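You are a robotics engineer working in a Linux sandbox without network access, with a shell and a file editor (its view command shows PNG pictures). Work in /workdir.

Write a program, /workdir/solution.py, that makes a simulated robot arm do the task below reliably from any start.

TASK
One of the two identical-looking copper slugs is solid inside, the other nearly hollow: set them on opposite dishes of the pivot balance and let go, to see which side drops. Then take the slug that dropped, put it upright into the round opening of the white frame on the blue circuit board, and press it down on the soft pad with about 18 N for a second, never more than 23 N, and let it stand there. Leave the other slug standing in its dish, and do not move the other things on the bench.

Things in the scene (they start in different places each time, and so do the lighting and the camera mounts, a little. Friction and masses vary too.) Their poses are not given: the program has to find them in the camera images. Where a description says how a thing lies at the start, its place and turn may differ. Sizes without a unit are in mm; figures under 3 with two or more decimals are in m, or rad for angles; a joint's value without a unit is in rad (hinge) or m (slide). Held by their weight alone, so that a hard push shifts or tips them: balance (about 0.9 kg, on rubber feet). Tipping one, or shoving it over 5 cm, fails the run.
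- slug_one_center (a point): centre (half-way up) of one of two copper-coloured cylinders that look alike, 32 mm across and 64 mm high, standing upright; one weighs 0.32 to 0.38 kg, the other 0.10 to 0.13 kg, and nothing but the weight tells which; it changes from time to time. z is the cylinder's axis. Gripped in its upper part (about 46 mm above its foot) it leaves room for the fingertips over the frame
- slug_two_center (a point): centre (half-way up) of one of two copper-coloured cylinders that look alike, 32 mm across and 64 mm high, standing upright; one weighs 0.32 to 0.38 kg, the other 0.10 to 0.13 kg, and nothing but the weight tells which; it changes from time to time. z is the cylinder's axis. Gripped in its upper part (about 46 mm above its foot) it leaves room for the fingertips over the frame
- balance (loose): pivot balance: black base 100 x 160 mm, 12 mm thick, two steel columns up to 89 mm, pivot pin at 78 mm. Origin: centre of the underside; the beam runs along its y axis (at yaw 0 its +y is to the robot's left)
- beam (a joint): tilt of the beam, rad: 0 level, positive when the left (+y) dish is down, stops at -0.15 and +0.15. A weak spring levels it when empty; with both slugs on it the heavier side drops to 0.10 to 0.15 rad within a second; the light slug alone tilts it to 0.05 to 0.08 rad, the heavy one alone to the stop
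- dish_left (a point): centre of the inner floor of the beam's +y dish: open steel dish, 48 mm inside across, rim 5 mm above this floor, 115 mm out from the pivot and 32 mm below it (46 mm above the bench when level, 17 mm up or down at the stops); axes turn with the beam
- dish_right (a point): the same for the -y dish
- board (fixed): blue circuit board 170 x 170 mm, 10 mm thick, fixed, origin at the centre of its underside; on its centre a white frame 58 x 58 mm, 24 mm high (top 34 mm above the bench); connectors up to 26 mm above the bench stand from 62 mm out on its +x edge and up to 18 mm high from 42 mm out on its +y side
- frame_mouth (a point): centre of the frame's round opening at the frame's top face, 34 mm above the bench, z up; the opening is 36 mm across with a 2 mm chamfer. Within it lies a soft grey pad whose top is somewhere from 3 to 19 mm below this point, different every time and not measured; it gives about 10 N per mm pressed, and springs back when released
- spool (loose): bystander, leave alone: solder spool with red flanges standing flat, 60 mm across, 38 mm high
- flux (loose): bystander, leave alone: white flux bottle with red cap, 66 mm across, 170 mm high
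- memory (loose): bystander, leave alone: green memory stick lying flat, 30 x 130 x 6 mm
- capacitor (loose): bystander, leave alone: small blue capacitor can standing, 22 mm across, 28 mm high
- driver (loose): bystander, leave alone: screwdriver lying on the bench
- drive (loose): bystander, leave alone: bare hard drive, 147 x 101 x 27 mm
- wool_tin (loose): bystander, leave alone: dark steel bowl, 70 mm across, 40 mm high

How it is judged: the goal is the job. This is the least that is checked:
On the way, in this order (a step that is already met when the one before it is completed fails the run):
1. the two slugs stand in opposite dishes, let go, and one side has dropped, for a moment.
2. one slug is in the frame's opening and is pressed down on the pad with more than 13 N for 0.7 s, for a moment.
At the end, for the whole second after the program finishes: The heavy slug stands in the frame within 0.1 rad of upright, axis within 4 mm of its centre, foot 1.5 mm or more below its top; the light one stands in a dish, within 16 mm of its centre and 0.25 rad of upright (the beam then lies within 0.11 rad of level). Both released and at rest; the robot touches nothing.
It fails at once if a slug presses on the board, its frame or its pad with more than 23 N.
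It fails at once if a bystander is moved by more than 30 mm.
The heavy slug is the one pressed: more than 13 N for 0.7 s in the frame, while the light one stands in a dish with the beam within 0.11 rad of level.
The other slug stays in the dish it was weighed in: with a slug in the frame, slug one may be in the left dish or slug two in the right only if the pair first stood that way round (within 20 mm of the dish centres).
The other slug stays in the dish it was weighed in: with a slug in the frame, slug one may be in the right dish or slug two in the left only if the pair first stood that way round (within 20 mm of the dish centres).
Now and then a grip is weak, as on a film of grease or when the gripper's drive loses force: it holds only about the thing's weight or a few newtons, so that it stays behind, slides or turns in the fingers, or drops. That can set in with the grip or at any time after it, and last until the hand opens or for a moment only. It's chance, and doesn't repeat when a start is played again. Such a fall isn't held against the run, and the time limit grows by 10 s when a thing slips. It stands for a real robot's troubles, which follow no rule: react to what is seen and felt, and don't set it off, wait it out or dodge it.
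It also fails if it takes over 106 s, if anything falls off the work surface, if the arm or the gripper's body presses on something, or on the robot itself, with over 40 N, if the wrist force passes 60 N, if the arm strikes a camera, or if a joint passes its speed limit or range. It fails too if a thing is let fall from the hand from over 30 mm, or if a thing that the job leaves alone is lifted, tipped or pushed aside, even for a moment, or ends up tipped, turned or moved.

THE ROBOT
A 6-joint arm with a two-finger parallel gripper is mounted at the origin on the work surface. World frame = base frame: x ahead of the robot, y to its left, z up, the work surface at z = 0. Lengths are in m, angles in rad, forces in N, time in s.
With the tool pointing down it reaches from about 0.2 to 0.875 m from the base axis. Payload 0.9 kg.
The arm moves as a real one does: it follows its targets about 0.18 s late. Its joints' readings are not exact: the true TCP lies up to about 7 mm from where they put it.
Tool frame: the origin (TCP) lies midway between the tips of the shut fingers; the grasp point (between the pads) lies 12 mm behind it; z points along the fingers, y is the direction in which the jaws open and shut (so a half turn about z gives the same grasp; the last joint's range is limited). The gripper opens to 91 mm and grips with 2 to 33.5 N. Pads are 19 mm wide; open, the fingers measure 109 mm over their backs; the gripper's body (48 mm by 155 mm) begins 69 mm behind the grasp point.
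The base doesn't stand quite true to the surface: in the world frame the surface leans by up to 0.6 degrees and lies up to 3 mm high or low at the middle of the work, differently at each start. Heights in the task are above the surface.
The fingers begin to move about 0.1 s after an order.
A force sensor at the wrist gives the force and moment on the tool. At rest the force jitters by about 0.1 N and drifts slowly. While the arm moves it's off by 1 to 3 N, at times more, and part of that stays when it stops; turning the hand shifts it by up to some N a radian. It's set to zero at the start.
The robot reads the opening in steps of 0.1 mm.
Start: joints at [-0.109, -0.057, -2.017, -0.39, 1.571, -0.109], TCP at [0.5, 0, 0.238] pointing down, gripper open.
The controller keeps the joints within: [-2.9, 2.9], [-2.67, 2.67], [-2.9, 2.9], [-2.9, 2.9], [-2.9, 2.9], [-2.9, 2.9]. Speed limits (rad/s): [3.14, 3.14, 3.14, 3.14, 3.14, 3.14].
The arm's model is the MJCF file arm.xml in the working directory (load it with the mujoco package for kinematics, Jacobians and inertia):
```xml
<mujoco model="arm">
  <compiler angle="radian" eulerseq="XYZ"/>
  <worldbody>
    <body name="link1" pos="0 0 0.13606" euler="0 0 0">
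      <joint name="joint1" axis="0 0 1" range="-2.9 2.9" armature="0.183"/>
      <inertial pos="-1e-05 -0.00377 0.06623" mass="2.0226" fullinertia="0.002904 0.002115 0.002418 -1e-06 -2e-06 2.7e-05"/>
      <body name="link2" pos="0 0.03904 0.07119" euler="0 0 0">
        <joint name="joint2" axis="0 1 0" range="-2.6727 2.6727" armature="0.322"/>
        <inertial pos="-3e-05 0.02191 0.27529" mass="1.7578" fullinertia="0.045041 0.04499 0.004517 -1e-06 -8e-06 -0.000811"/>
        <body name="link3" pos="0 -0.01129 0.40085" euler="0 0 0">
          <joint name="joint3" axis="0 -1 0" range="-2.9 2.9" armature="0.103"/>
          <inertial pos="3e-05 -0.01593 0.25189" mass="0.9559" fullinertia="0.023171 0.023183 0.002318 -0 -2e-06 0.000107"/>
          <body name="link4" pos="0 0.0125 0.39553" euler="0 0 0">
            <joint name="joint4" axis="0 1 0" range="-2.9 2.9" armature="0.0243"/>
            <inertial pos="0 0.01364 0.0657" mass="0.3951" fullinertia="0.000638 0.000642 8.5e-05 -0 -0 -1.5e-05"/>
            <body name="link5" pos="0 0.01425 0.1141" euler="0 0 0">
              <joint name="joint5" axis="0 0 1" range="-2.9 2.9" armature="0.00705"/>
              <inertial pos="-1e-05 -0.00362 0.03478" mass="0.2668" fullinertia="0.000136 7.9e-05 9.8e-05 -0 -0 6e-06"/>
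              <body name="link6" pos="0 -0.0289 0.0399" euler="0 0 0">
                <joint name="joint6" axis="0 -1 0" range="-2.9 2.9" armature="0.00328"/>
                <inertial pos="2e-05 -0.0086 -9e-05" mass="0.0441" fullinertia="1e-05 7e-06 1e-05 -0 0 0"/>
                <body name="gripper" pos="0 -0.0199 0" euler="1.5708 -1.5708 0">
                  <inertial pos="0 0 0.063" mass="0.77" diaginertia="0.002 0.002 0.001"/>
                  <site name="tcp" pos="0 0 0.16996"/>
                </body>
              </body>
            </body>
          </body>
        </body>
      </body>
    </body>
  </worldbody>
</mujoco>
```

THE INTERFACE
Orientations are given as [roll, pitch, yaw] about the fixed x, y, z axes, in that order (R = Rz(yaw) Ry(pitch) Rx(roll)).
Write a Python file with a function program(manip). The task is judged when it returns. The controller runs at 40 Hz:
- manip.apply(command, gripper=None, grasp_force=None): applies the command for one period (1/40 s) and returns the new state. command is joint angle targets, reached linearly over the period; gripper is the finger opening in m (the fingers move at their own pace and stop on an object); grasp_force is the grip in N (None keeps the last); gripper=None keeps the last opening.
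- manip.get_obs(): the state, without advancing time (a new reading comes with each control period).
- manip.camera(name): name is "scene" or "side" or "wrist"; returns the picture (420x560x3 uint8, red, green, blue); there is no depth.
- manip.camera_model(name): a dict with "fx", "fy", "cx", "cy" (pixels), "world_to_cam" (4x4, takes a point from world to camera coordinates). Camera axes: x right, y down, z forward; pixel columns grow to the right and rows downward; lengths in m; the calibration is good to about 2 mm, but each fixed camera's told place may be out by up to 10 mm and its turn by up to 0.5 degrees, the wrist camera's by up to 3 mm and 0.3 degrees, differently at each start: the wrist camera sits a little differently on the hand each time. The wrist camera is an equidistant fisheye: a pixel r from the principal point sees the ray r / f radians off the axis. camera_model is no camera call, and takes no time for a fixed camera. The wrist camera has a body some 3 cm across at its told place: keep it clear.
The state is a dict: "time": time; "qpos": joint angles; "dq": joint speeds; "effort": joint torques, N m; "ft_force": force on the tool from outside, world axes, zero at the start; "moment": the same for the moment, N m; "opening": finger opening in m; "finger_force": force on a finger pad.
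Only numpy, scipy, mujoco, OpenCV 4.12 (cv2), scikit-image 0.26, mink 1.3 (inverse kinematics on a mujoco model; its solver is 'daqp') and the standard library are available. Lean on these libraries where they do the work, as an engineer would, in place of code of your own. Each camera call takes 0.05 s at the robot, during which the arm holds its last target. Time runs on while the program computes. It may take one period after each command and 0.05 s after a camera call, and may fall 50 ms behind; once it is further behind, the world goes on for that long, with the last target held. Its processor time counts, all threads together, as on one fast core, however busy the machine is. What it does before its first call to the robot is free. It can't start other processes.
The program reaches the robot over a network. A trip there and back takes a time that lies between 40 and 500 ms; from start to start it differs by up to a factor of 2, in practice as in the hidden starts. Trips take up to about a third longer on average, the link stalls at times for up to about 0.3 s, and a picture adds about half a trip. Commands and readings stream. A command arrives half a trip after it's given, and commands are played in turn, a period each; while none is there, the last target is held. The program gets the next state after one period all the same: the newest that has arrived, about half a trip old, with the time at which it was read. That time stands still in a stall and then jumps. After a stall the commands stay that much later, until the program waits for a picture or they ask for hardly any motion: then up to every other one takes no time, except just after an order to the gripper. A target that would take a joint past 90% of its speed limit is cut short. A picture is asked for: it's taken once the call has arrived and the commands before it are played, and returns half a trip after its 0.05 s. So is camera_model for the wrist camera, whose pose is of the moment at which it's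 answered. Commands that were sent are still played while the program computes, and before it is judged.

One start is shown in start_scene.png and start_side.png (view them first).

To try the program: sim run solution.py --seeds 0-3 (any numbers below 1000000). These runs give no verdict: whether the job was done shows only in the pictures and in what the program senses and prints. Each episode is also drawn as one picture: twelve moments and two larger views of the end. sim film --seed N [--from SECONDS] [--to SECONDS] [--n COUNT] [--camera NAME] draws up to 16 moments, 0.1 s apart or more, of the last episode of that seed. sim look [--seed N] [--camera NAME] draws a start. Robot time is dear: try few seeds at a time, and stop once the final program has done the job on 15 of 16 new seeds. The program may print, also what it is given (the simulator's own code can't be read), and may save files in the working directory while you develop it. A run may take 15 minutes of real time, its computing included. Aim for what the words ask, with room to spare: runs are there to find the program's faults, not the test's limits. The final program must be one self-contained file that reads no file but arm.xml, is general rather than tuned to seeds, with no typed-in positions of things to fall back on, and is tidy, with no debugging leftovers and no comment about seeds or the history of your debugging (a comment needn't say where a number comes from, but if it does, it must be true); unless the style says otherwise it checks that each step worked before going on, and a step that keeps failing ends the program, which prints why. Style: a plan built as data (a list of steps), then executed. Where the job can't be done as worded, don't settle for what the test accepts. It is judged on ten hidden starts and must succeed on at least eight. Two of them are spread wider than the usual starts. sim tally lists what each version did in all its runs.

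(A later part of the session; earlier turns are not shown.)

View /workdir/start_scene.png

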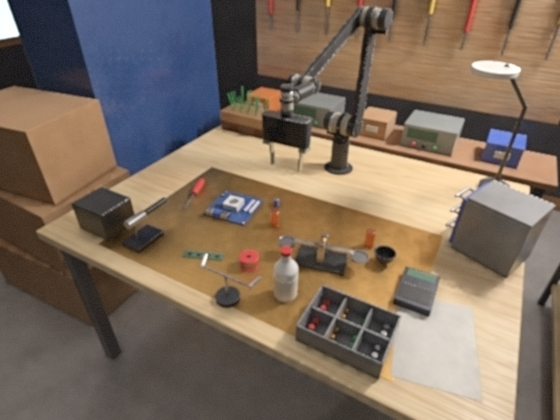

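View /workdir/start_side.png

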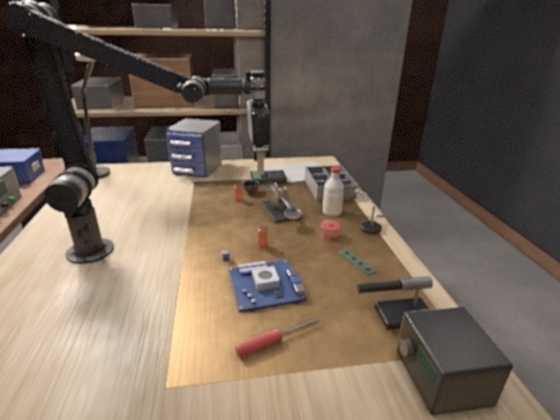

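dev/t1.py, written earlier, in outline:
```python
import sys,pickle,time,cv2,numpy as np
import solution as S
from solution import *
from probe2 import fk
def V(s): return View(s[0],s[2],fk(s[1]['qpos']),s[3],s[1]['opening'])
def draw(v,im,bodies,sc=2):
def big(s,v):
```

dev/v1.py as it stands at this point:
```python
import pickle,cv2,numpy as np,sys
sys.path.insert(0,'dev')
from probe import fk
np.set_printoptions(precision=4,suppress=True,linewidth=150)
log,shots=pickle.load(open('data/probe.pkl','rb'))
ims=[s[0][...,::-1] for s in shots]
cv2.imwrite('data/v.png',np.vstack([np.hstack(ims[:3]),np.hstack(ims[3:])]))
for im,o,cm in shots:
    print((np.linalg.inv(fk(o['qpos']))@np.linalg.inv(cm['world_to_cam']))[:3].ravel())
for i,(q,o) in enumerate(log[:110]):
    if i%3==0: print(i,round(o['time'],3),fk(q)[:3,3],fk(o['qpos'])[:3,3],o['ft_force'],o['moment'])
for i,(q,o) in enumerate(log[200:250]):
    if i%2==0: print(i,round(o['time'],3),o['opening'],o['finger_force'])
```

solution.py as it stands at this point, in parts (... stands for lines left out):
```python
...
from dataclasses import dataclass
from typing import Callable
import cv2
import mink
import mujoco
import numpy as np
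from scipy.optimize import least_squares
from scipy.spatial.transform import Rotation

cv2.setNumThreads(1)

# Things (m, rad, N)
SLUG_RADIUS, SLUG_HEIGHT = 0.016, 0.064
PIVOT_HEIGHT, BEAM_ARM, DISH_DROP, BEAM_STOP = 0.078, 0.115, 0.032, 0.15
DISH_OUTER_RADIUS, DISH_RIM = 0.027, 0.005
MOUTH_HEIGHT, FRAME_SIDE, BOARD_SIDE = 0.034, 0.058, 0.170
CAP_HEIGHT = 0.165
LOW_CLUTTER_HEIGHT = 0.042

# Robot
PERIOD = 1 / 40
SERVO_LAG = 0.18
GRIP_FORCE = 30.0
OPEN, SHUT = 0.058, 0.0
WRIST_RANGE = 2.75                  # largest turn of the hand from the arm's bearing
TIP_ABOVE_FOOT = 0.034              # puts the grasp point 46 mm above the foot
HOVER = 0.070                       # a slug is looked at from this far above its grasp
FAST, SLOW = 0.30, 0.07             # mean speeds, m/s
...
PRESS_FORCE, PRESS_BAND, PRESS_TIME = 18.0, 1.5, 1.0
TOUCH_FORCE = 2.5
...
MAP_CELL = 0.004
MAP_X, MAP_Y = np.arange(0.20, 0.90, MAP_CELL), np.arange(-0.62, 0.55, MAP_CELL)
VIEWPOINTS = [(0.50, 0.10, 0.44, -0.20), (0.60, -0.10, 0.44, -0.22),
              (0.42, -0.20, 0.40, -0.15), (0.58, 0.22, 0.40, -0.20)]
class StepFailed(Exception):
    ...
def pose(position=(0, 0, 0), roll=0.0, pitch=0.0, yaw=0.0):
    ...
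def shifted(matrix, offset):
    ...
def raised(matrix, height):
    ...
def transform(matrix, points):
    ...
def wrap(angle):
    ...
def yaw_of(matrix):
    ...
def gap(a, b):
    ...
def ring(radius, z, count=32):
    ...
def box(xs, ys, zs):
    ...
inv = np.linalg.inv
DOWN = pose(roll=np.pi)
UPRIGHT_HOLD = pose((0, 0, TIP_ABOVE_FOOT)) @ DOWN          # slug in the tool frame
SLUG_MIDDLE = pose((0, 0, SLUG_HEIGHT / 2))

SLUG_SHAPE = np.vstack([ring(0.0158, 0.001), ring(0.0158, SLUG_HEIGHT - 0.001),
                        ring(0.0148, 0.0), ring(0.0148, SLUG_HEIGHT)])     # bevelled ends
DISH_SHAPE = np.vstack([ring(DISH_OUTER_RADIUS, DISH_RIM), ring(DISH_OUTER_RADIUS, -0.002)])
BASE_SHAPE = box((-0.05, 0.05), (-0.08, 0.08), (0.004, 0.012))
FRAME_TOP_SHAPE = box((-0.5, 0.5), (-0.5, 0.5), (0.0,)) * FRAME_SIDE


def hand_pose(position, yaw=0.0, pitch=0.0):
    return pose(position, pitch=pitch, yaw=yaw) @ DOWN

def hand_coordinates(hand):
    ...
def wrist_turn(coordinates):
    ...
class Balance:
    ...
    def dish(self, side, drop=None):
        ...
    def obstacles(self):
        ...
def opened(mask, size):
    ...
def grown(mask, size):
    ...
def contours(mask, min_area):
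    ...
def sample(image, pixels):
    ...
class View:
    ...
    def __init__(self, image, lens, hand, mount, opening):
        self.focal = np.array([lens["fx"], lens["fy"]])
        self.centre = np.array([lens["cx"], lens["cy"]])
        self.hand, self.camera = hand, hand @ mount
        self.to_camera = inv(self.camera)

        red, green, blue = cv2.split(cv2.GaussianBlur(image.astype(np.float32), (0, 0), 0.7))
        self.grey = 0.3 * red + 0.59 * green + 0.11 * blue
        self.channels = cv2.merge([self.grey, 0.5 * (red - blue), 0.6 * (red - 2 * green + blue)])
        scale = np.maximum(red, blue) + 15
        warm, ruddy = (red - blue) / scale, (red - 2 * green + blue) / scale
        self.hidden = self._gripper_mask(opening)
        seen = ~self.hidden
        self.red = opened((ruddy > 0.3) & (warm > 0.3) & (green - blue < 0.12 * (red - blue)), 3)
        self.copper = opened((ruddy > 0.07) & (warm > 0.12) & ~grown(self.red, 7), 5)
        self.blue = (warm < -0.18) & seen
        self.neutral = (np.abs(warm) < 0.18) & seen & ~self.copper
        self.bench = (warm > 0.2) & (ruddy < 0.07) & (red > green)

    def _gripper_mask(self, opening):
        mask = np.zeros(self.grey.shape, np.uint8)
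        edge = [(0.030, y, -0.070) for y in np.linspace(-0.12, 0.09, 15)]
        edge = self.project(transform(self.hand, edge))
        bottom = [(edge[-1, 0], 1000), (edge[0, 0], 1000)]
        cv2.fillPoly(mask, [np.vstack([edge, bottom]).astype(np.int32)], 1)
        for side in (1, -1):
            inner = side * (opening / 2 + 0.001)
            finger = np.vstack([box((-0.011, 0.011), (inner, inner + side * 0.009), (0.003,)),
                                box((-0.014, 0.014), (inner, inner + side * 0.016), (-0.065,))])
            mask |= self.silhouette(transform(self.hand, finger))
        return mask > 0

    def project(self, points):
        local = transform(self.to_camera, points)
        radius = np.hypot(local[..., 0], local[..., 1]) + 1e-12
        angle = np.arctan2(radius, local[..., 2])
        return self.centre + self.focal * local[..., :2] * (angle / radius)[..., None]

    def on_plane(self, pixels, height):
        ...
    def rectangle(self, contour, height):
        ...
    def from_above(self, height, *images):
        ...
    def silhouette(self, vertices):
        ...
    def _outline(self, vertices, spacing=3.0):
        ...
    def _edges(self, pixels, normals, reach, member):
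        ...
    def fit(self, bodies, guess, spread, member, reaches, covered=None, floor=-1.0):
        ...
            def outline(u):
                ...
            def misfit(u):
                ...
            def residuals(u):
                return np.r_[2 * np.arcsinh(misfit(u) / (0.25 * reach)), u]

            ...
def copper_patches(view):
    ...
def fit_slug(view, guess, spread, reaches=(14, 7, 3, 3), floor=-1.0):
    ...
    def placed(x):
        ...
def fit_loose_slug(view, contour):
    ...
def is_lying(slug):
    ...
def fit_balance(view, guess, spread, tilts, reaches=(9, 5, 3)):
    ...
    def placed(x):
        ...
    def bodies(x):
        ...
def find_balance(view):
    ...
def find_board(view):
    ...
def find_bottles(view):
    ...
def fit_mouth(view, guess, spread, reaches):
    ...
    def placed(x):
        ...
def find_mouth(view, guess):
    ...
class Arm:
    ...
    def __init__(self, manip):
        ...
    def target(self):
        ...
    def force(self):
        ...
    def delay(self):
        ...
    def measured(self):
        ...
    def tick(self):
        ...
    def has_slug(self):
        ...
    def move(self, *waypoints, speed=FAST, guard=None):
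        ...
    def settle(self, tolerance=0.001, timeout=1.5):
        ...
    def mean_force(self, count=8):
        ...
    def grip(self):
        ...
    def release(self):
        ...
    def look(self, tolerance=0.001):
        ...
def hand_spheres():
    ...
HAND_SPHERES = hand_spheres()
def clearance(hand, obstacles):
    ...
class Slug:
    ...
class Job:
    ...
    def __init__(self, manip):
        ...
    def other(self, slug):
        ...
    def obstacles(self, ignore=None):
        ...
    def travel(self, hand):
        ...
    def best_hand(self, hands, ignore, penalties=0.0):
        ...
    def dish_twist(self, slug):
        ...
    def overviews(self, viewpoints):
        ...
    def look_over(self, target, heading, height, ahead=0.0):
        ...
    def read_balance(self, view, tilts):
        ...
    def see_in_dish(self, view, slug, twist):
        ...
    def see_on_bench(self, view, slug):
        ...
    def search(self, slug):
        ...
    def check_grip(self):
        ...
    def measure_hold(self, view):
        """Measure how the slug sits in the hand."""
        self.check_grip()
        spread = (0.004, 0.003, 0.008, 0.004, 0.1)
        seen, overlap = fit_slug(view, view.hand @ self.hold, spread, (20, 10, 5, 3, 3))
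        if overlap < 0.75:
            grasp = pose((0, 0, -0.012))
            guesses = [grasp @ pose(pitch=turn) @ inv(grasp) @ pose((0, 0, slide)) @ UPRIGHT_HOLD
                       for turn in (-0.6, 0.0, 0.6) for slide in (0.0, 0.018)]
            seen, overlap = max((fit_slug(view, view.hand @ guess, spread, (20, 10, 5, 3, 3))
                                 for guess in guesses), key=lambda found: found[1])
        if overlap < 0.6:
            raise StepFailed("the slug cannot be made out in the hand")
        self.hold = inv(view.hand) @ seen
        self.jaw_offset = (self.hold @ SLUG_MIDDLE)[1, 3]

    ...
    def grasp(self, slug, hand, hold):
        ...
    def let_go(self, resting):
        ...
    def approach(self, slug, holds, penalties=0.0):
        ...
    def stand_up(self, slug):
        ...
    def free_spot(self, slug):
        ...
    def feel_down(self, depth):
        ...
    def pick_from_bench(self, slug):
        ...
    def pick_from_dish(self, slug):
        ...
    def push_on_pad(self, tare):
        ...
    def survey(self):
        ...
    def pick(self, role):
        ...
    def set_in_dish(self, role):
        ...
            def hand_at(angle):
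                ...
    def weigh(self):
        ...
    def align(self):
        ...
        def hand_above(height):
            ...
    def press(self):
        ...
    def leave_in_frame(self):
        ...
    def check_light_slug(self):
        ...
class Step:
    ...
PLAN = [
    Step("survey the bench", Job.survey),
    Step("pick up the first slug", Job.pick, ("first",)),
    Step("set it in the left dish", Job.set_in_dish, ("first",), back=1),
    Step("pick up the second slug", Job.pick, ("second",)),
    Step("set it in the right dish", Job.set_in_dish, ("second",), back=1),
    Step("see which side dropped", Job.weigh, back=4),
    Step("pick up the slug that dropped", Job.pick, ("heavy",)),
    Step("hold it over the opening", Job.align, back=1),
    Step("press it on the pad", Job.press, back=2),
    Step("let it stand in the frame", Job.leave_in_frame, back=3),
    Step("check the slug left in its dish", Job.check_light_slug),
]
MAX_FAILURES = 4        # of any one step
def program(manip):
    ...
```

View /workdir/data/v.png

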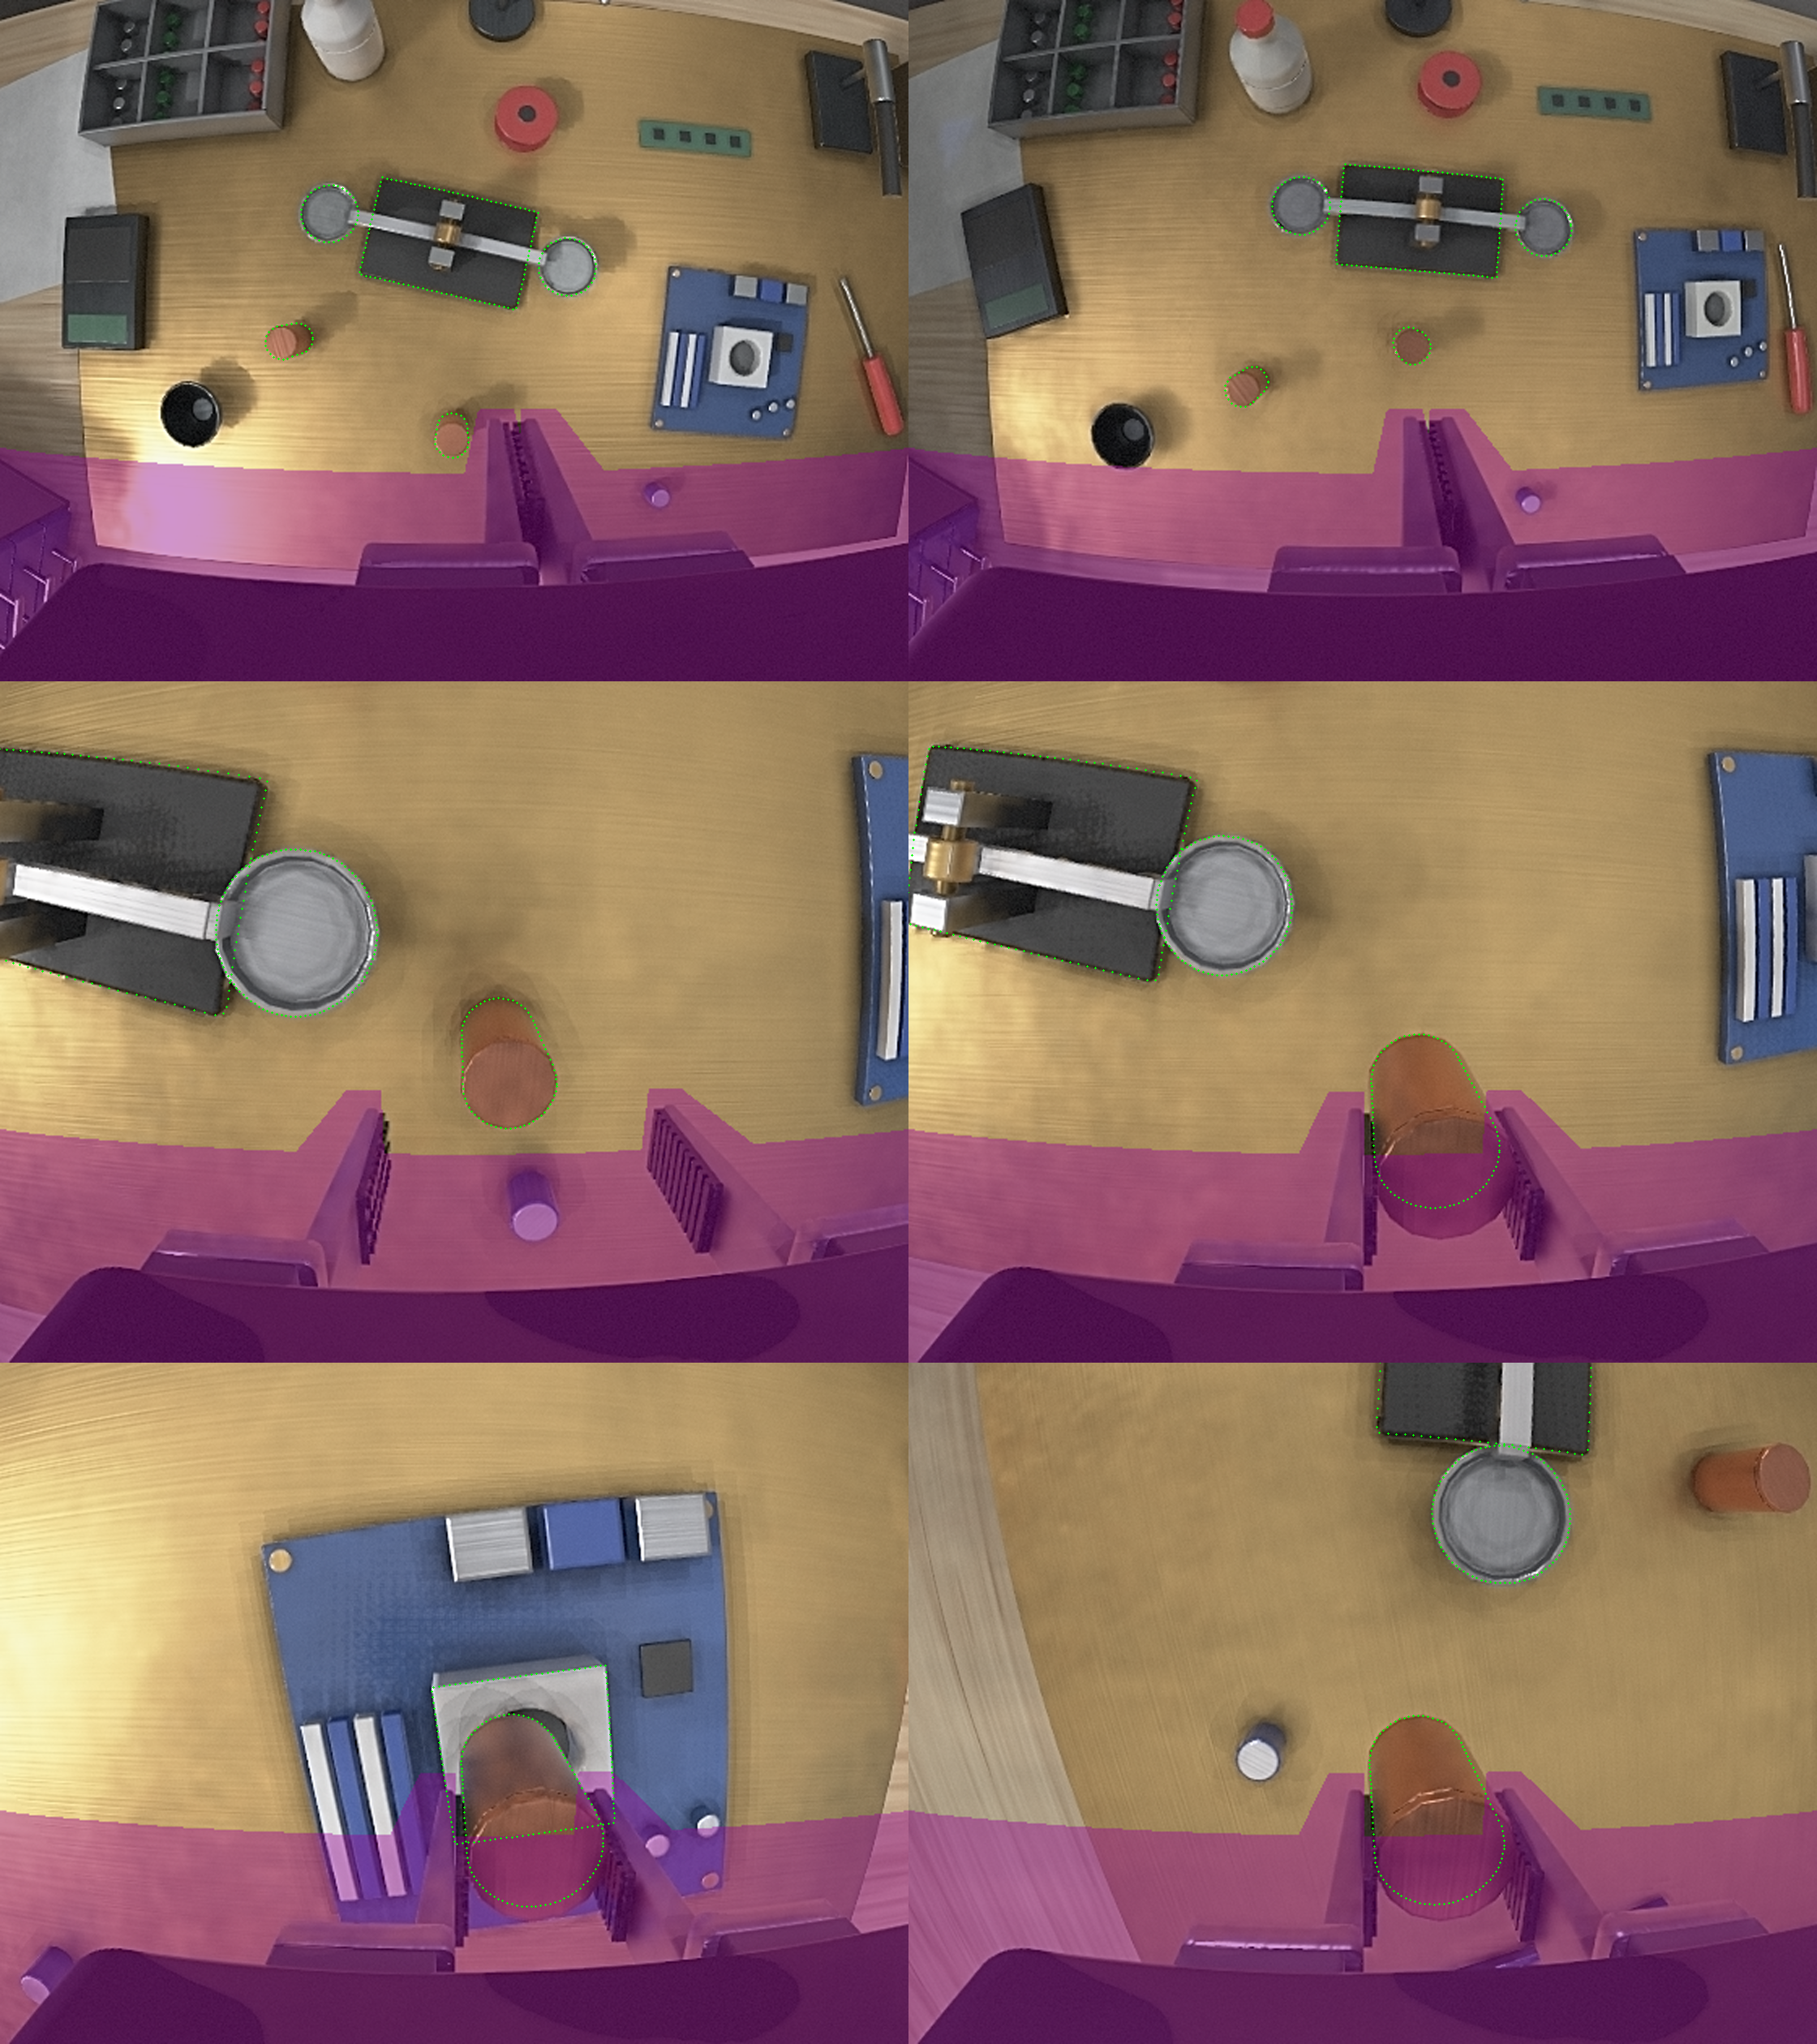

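```bash
cd /workdir; python - <<'EOF'
s=open('solution.py').read()
s=s.replace('''        self.hidden = self._gripper_mask(opening)
        seen = ~self.hidden
''','')
s=s.replace('''        self.blue = (warm < -0.18) & seen
''','''        body, fingers = self._gripper_masks(opening)
        self.hidden = body | (fingers & ~grown(self.copper, 11))
        seen = ~(body | fingers)
        self.blue = (warm < -0.18) & seen
''')
a=s.index('    def _gripper_mask(');b=s.index('    def project(')
s=s[:a]+'''    def _gripper_masks(self, opening):
        body, fingers = np.zeros((2, *self.grey.shape), np.uint8)
        edge = [(0.025, y, -0.081) for y in np.linspace(-0.12, 0.09, 15)]
        edge = self.project(transform(self.hand, edge))
        bottom = [(edge[-1, 0], 1000), (edge[0, 0], 1000)]
        cv2.fillPoly(body, [np.vstack([edge, bottom]).astype(np.int32)], 1)
        for side in (1, -1):
            inner = side * (opening / 2 - 0.002)
            finger = np.vstack([box((-0.011, 0.011), (inner, inner + side * 0.011), (0.003,)),
                                box((-0.014, 0.014), (inner, inner + side * 0.018), (-0.065,))])
            carriage = box((0.0, 0.018), (inner, inner + side * 0.04), (-0.068, -0.09))
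            for part in (finger, carriage):
                fingers |= self.silhouette(transform(self.hand, part))
        return body > 0, fingers > 0

'''+s[b:]
s=s.replace("0.027, 0.005","0.0283, 0.005")
open('solution.py','w').write(s)
EOF
python dev/t1.py; cat > dev/t2.py <<'EOF'
from t1 import *
shots=pickle.load(open(f'data/p2_0.pkl','rb'))[1]
sh1=pickle.load(open('data/probe.pkl','rb'))[1]
vs=[V(shots[k]) for k in (0,1,2,3,6)]+[V((*sh1[k],shots[0][3])) for k in (0,1,4,5)]
b,_=find_balance(vs[0])
for v in vs:
    def bodies(x):
        B=Balance(pose(x[:3],yaw=x[3]),0)
        D=np.vstack([ring(x[4],.005),ring(x[4],-.002)])
        return [transform(B.dish(s),D) for s in (1,-1)]+[transform(B.base,box((-x[5],x[5]),(-x[6],x[6]),(.004,.012)))]
    for sp in (1e-5,.002):
      print(*v.fit(bodies,np.r_[b.base[:3,3],yaw_of(b.base),.028,.05,.08],(.006,.006,.004,.02,.002,sp,sp),v.neutral,(9,5,3,3),grown(v.copper,7)))
EOF
PYTHONPATH=dev python dev/t2.py
```

View /workdir/data/v.png

```text
bal [ 0.6176  0.0721 -0.0109] -0.22385932097971833 0.8162162162162162 0.016733902999999994 0.06983911200000015
board [ 0.505  -0.2294  0.034 ] 0.9821837481330424 []
[ 0.5223  0.2269 -0.0064] False 0.7431192660550459 0.04189400700000001
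[ 0.428   0.0689 -0.0173] False 0.7248995983935743 0.03664211099999992
bal [ 0.64    0.0103 -0.0074] -0.07653156555690169 0.8152173913043478 0.013631345999999933 0.06826001100000001
board [ 0.5567 -0.3055  0.034 ] 0.9878109202665442 [array([0.7853, 0.1519])]
[ 0.4766  0.1818 -0.0162] False 0.65748031496063 0.04395974199999997
[ 0.5171  0.0212 -0.012 ] False 0.7194570135746606 0.031859992999999864
bal [ 0.5391  0.1251 -0.0063] -0.24789859411117549 0.8540540540540541 0.014683417000000087 0.06939790099999987
board [ 0.5211 -0.3142  0.034 ] 0.9907095516429228 [array([0.7807, 0.126 ])]
[ 0.4616 -0.0599 -0.0043] False 0.7224264705882353 0.04000820900000002
[ 0.6461  0.0127 -0.0147] False 0.7291666666666666 0.03728799099999991
-- 1
[ 0.4584 -0.06   -0.0039] 0.8883315733896515
bal [ 0.537   0.1255 -0.0031] -0.24578322098810804 0.037239375027249944 0.6963350785340314 [0.5087 0.0129 0.0473] 0.028515383000000227
-- 2
[ 0.4586 -0.06   -0.0008] hold [0.0016 0.0004 0.0347] [ 0.0041  0.0324 -0.9995] 0.9256850905712959
bal [ 0.5363  0.1262 -0.0025] -0.24342611816062654 0.03501744047729726 0.5027932960893855 [0.5084 0.0135 0.0475] 0.03209024000000005
-- 3
[ 0.4584 -0.0609  0.115 ] hold [0.0017 0.0008 0.0348] [ 0.0034  0.0259 -0.9997] 0.9213248111563045
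bal [ 0.5375  0.1259 -0.0023] -0.24580912575916072 0.037749968792770865 0.7412935323383084 [0.5093 0.0133 0.0481] 0.03305119000000012
-- 4
[ 0.4548 -0.3235  0.0679] hold [0.0023 0.001  0.0322] [ 0.0295  0.0102 -0.9995] 0.8988251397285274
mouth [ 0.5196 -0.3166  0.0327] 1.0
-- 5
[ 0.5243 -0.3094  0.0488] hold [0.0025 0.0008 0.0332] [ 0.0117  0.0216 -0.9997] 0.9284012254623851
mouth [ 0.5196 -0.317   0.0325] 1.0
-- 6
[ 0.4581 -0.0587  0.115 ] hold [0.0016 0.0009 0.035 ] [-0.0019  0.0254 -0.9997] 0.916301085199723
bal [ 0.541   0.1253 -0.0058] -0.2538406290063672 0.05428281701680722 0.7835820895522388 [0.5118 0.0124 0.0465] 0.03467227900000003
Traceback (most recent call last):
  File "/workdir/dev/t2.py", line 1, in <module>
    from t1 import *
  File "/workdir/dev/t1.py", line 1, in <module>
    import sys,pickle,time,cv2,numpy as np
ModuleNotFoundError: No module named 'cv2'
```

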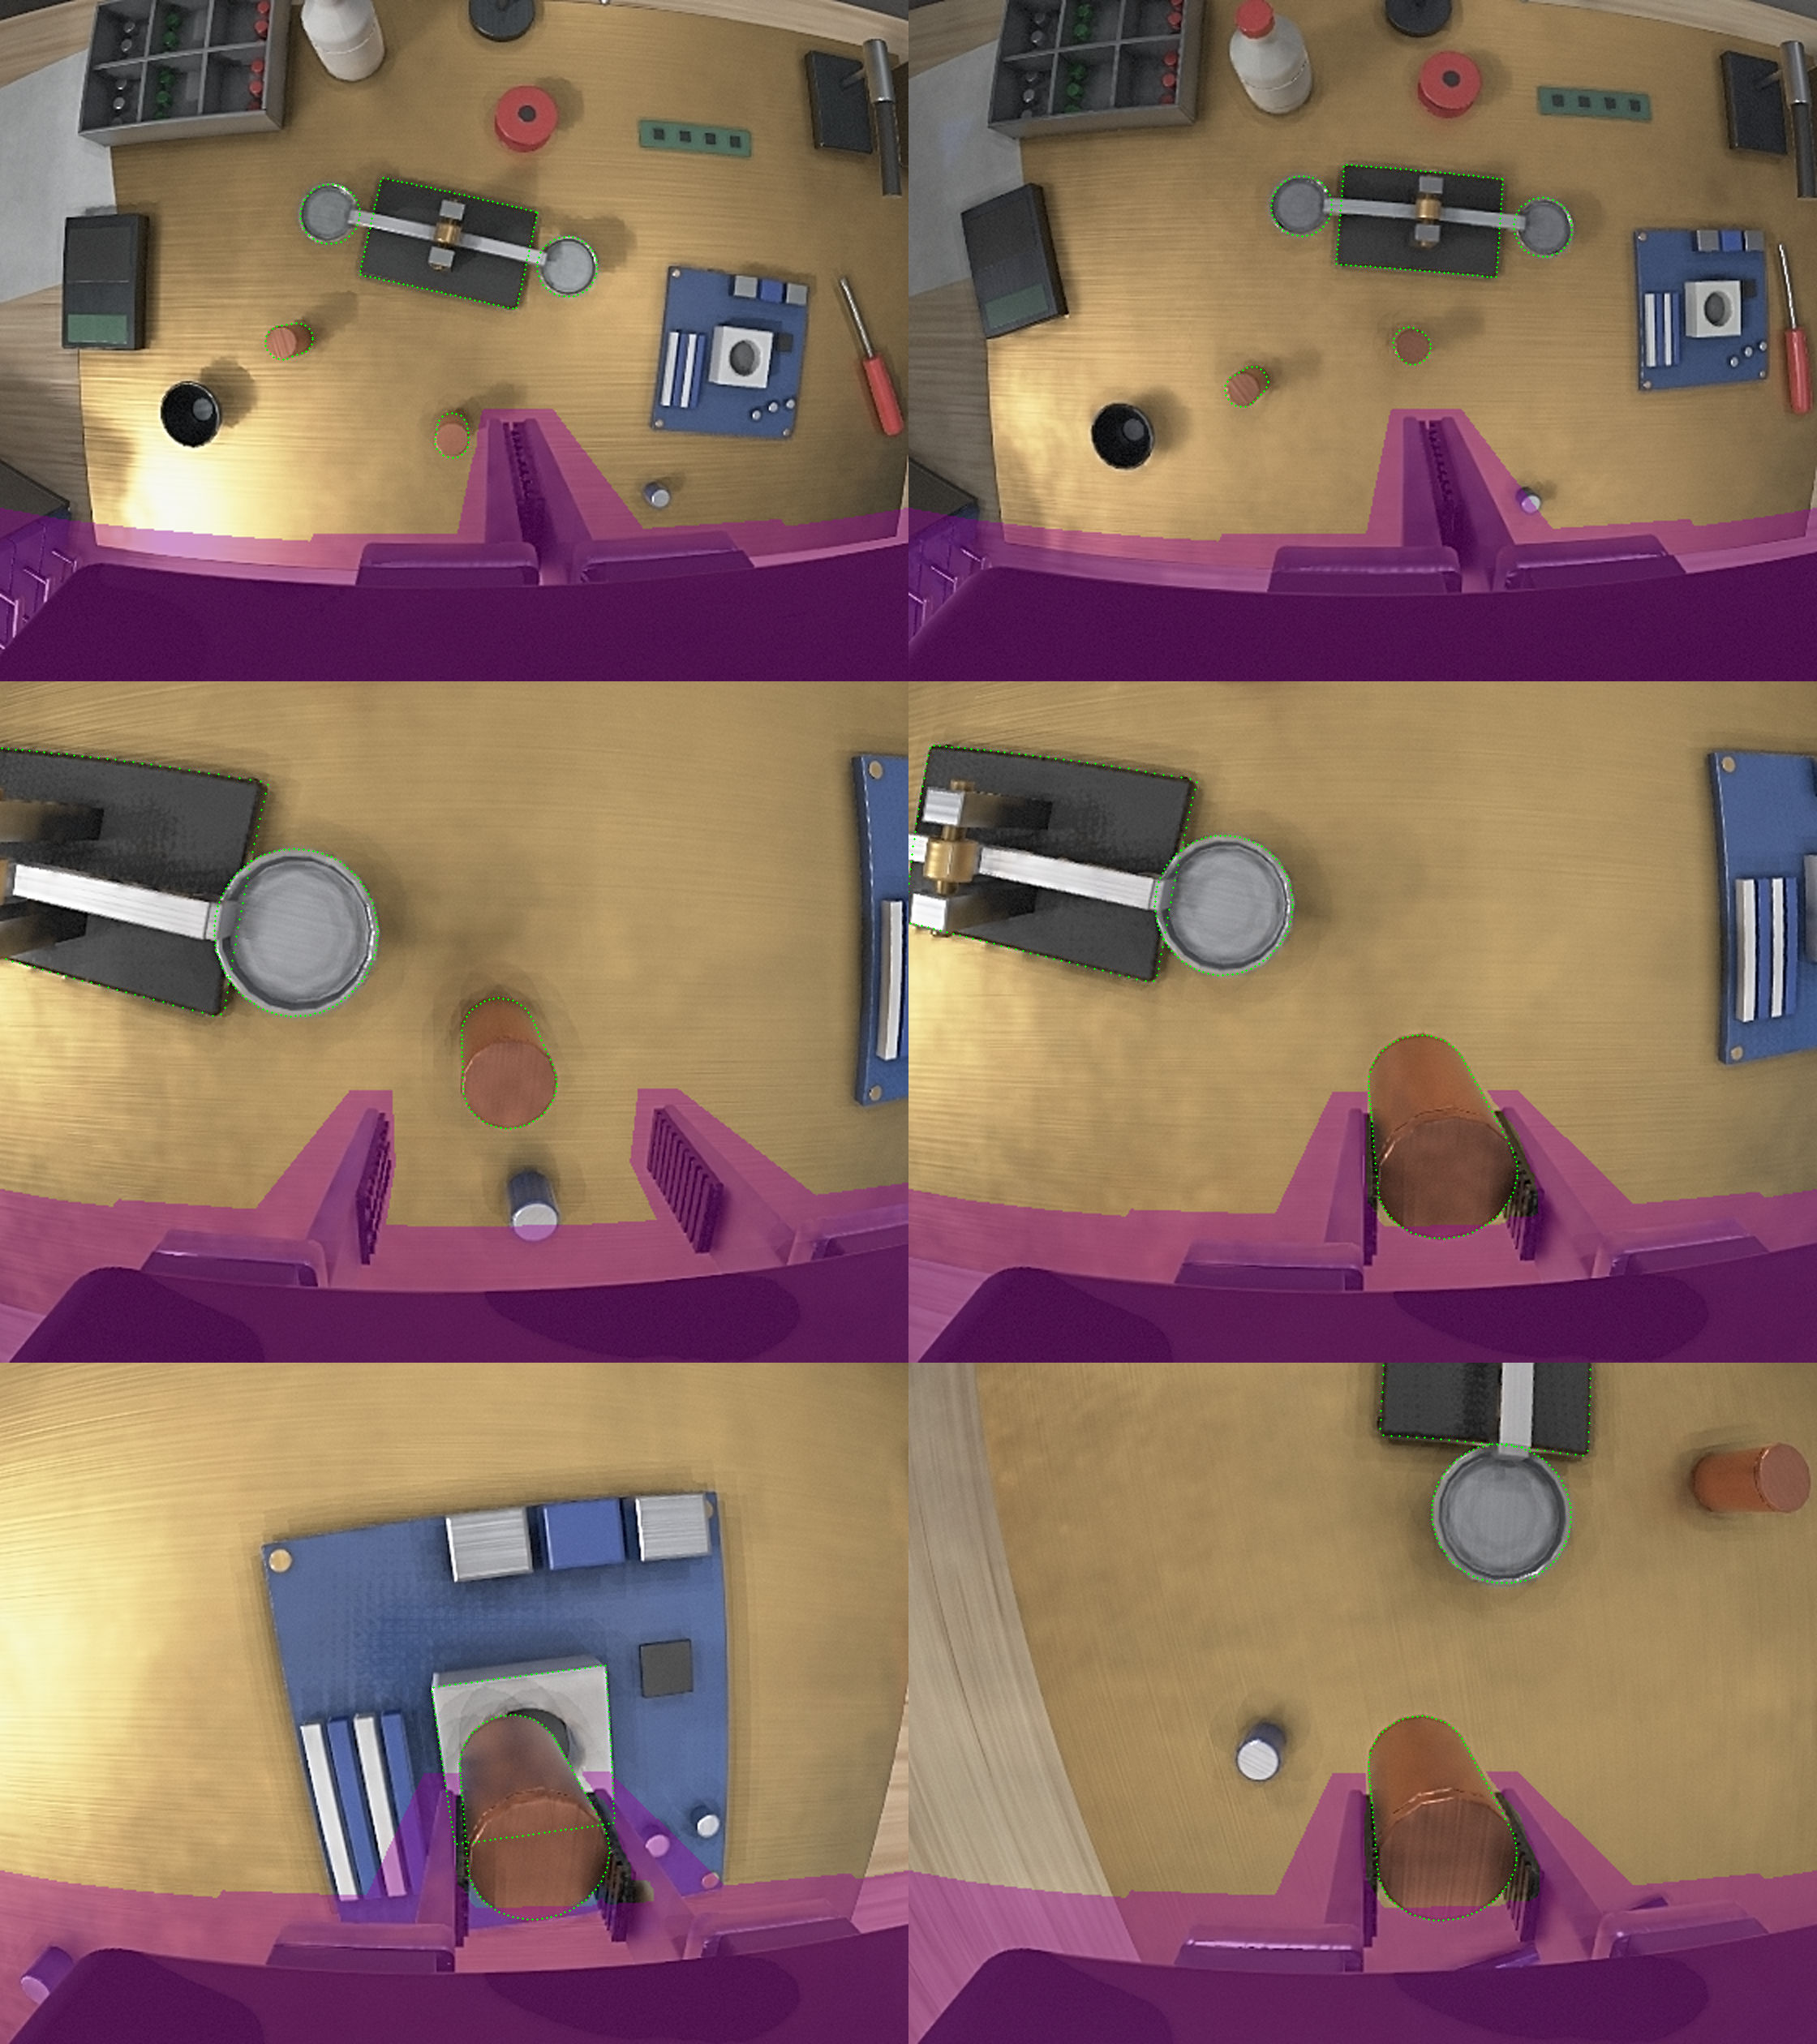

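```bash
cd /workdir; python - <<'EOF'
s=open('solution.py').read()
s=s.replace("(0.025, y, -0.081)","(0.025, y, -0.090)").replace("(-0.068, -0.09))","(-0.073, -0.09))")
s=s.replace("(0.004, 0.012))","(0.012,))")
s=s.replace("2 * np.arcsinh(misfit(u) / (0.25 * reach))","np.arcsinh(misfit(u) / (0.25 * reach))")
s=s.replace("spread = (0.004, 0.003, 0.008, 0.004, 0.1)","spread = (0.004, 0.003, 0.008, 1e-4, 0.1)")
open('solution.py','w').write(s)
EOF
sed -i 's/0.008, 0.004, 0.1/0.008, 1e-4, 0.1/' dev/t1.py; sed -i 's/(.004,.012))/(.012,))/' dev/t2.py
python dev/t1.py; python dev/t2.py
```

```text
bal [ 0.6176  0.072  -0.0105] -0.22374146521755484 0.8216216216216217 0.01645246499999997 0.07526049400000012
board [ 0.505  -0.2294  0.034 ] 0.9821837481330424 []
[ 0.5226  0.2259 -0.0026] False 0.7310469314079422 0.04318633199999988
[ 0.4309  0.0689 -0.0055] False 0.7009708737864078 0.047726509000000084
bal [ 0.6397  0.0104 -0.0068] -0.07753436035678819 0.7989130434782609 0.013464770999999987 0.07654985599999997
board [ 0.5567 -0.3055  0.034 ] 0.9878109202665442 [array([0.7853, 0.1519])]
[ 0.4786  0.1789 -0.0046] False 0.6278195488721805 0.05108064499999987
[ 0.518   0.0224 -0.0037] False 0.7082405345211581 0.04006690800000001
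bal [ 0.5392  0.1251 -0.0059] -0.24728391313251202 0.8594594594594595 0.013484982000000034 0.07656308299999992
board [ 0.5211 -0.3142  0.034 ] 0.9907095516429228 [array([0.7807, 0.126 ])]
[ 0.4619 -0.0593 -0.0018] False 0.7184643510054844 0.049802526999999985
[ 0.644   0.0142 -0.0038] False 0.7056451612903226 0.04214249900000011
-- 1
[ 0.4581 -0.06   -0.0043] 0.892336250331477
bal [ 0.5369  0.1254 -0.0032] -0.2455566340091116 0.037342153334883 0.7486910994764397 [0.5087 0.0128 0.0471] 0.02580636699999994
-- 2
[ 0.4595 -0.0617  0.0005] hold [0.0026 0.002  0.0335] [ 0.0025  0.     -1.    ] 0.9184487534626039
bal [ 0.5363  0.1262 -0.0023] -0.2430848104840736 0.03389877578412517 0.550561797752809 [0.5084 0.0136 0.0476] 0.027416101000000248
-- 3
[ 0.4587 -0.0621  0.1162] hold [0.002  0.002  0.0336] [ 0.0121  0.     -0.9999] 0.9159232827832292
bal [ 0.5375  0.1257 -0.0024] -0.24590913763692188 0.035363303146701365 0.7673267326732673 [0.5092 0.0132 0.0477] 0.023317384999999913
-- 4
[ 0.4551 -0.3239  0.0687] hold [0.0027 0.0013 0.0314] [ 0.0304  0.     -0.9995] 0.8934471064434963
mouth [ 0.5196 -0.3166  0.0327] 1.0
-- 5
[ 0.5246 -0.31    0.0504] hold [0.0027 0.0014 0.0317] [ 0.0234  0.     -0.9997] 0.917641959254443
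mouth [ 0.5196 -0.317   0.0326] 1.0
-- 6
[ 0.4589 -0.0579  0.1184] hold [0.0026 0.0015 0.0317] [ 0.0253  0.     -0.9997] 0.9034301944505134
bal [ 0.5402  0.1245 -0.0047] -0.24564636869542364 0.029669714921946058 0.7835820895522388 [0.512  0.0121 0.0447] 0.02478223700000015
[ 0.5392  0.1251 -0.0038 -0.2479  0.0272  0.05    0.08  ] 0.8852459016393442
[ 0.5393  0.1248 -0.0011 -0.2469  0.027   0.0496  0.0793] 0.9175824175824175
[ 0.5369  0.1253 -0.0033 -0.2518  0.0289  0.05    0.08  ] 0.7539267015706806
[ 0.5371  0.1248 -0.0012 -0.2512  0.0286  0.0496  0.0786] 0.774869109947644
[ 0.5369  0.1266 -0.0025 -0.256   0.0292  0.05    0.08  ] 0.5280898876404494
[ 0.5369  0.1266 -0.0026 -0.2558  0.0292  0.05    0.0797] 0.5168539325842697
[ 0.5374  0.1255 -0.0022 -0.2492  0.0287  0.05    0.08  ] 0.7821782178217822
[ 0.5375  0.1246  0.001  -0.2489  0.0283  0.0493  0.0788] 0.7711442786069652
[ 0.5398  0.1242 -0.0045 -0.2382  0.0287  0.05    0.08  ] 0.7761194029850746
[ 0.5396  0.1241 -0.0037 -0.238   0.0286  0.0497  0.0797] 0.7761194029850746
[ 0.538   0.1249 -0.0008 -0.2448  0.0273  0.05    0.08  ] 0.7916666666666666
[ 0.5382  0.124   0.0016 -0.2431  0.027   0.0493  0.079 ] 0.8083333333333333
[ 0.5391  0.1245 -0.0039 -0.2486  0.0271  0.05    0.08  ] 0.92018779342723
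[ 0.5391  0.1247 -0.0025 -0.2488  0.027   0.0496  0.0795] 0.9245283018867925
[ 0.5411  0.1229 -0.0048 -0.2454  0.0274  0.05    0.08  ] 0.8169934640522876
[ 0.5405  0.1229 -0.0026 -0.2458  0.0272  0.0496  0.0794] 0.8051948051948052
[ 0.5402  0.1292 -0.0048 -0.2508  0.0283  0.05    0.08  ] 0.7094594594594594
[ 0.5405  0.1296 -0.007  -0.2498  0.0283  0.0503  0.0802] 0.7094594594594594
```

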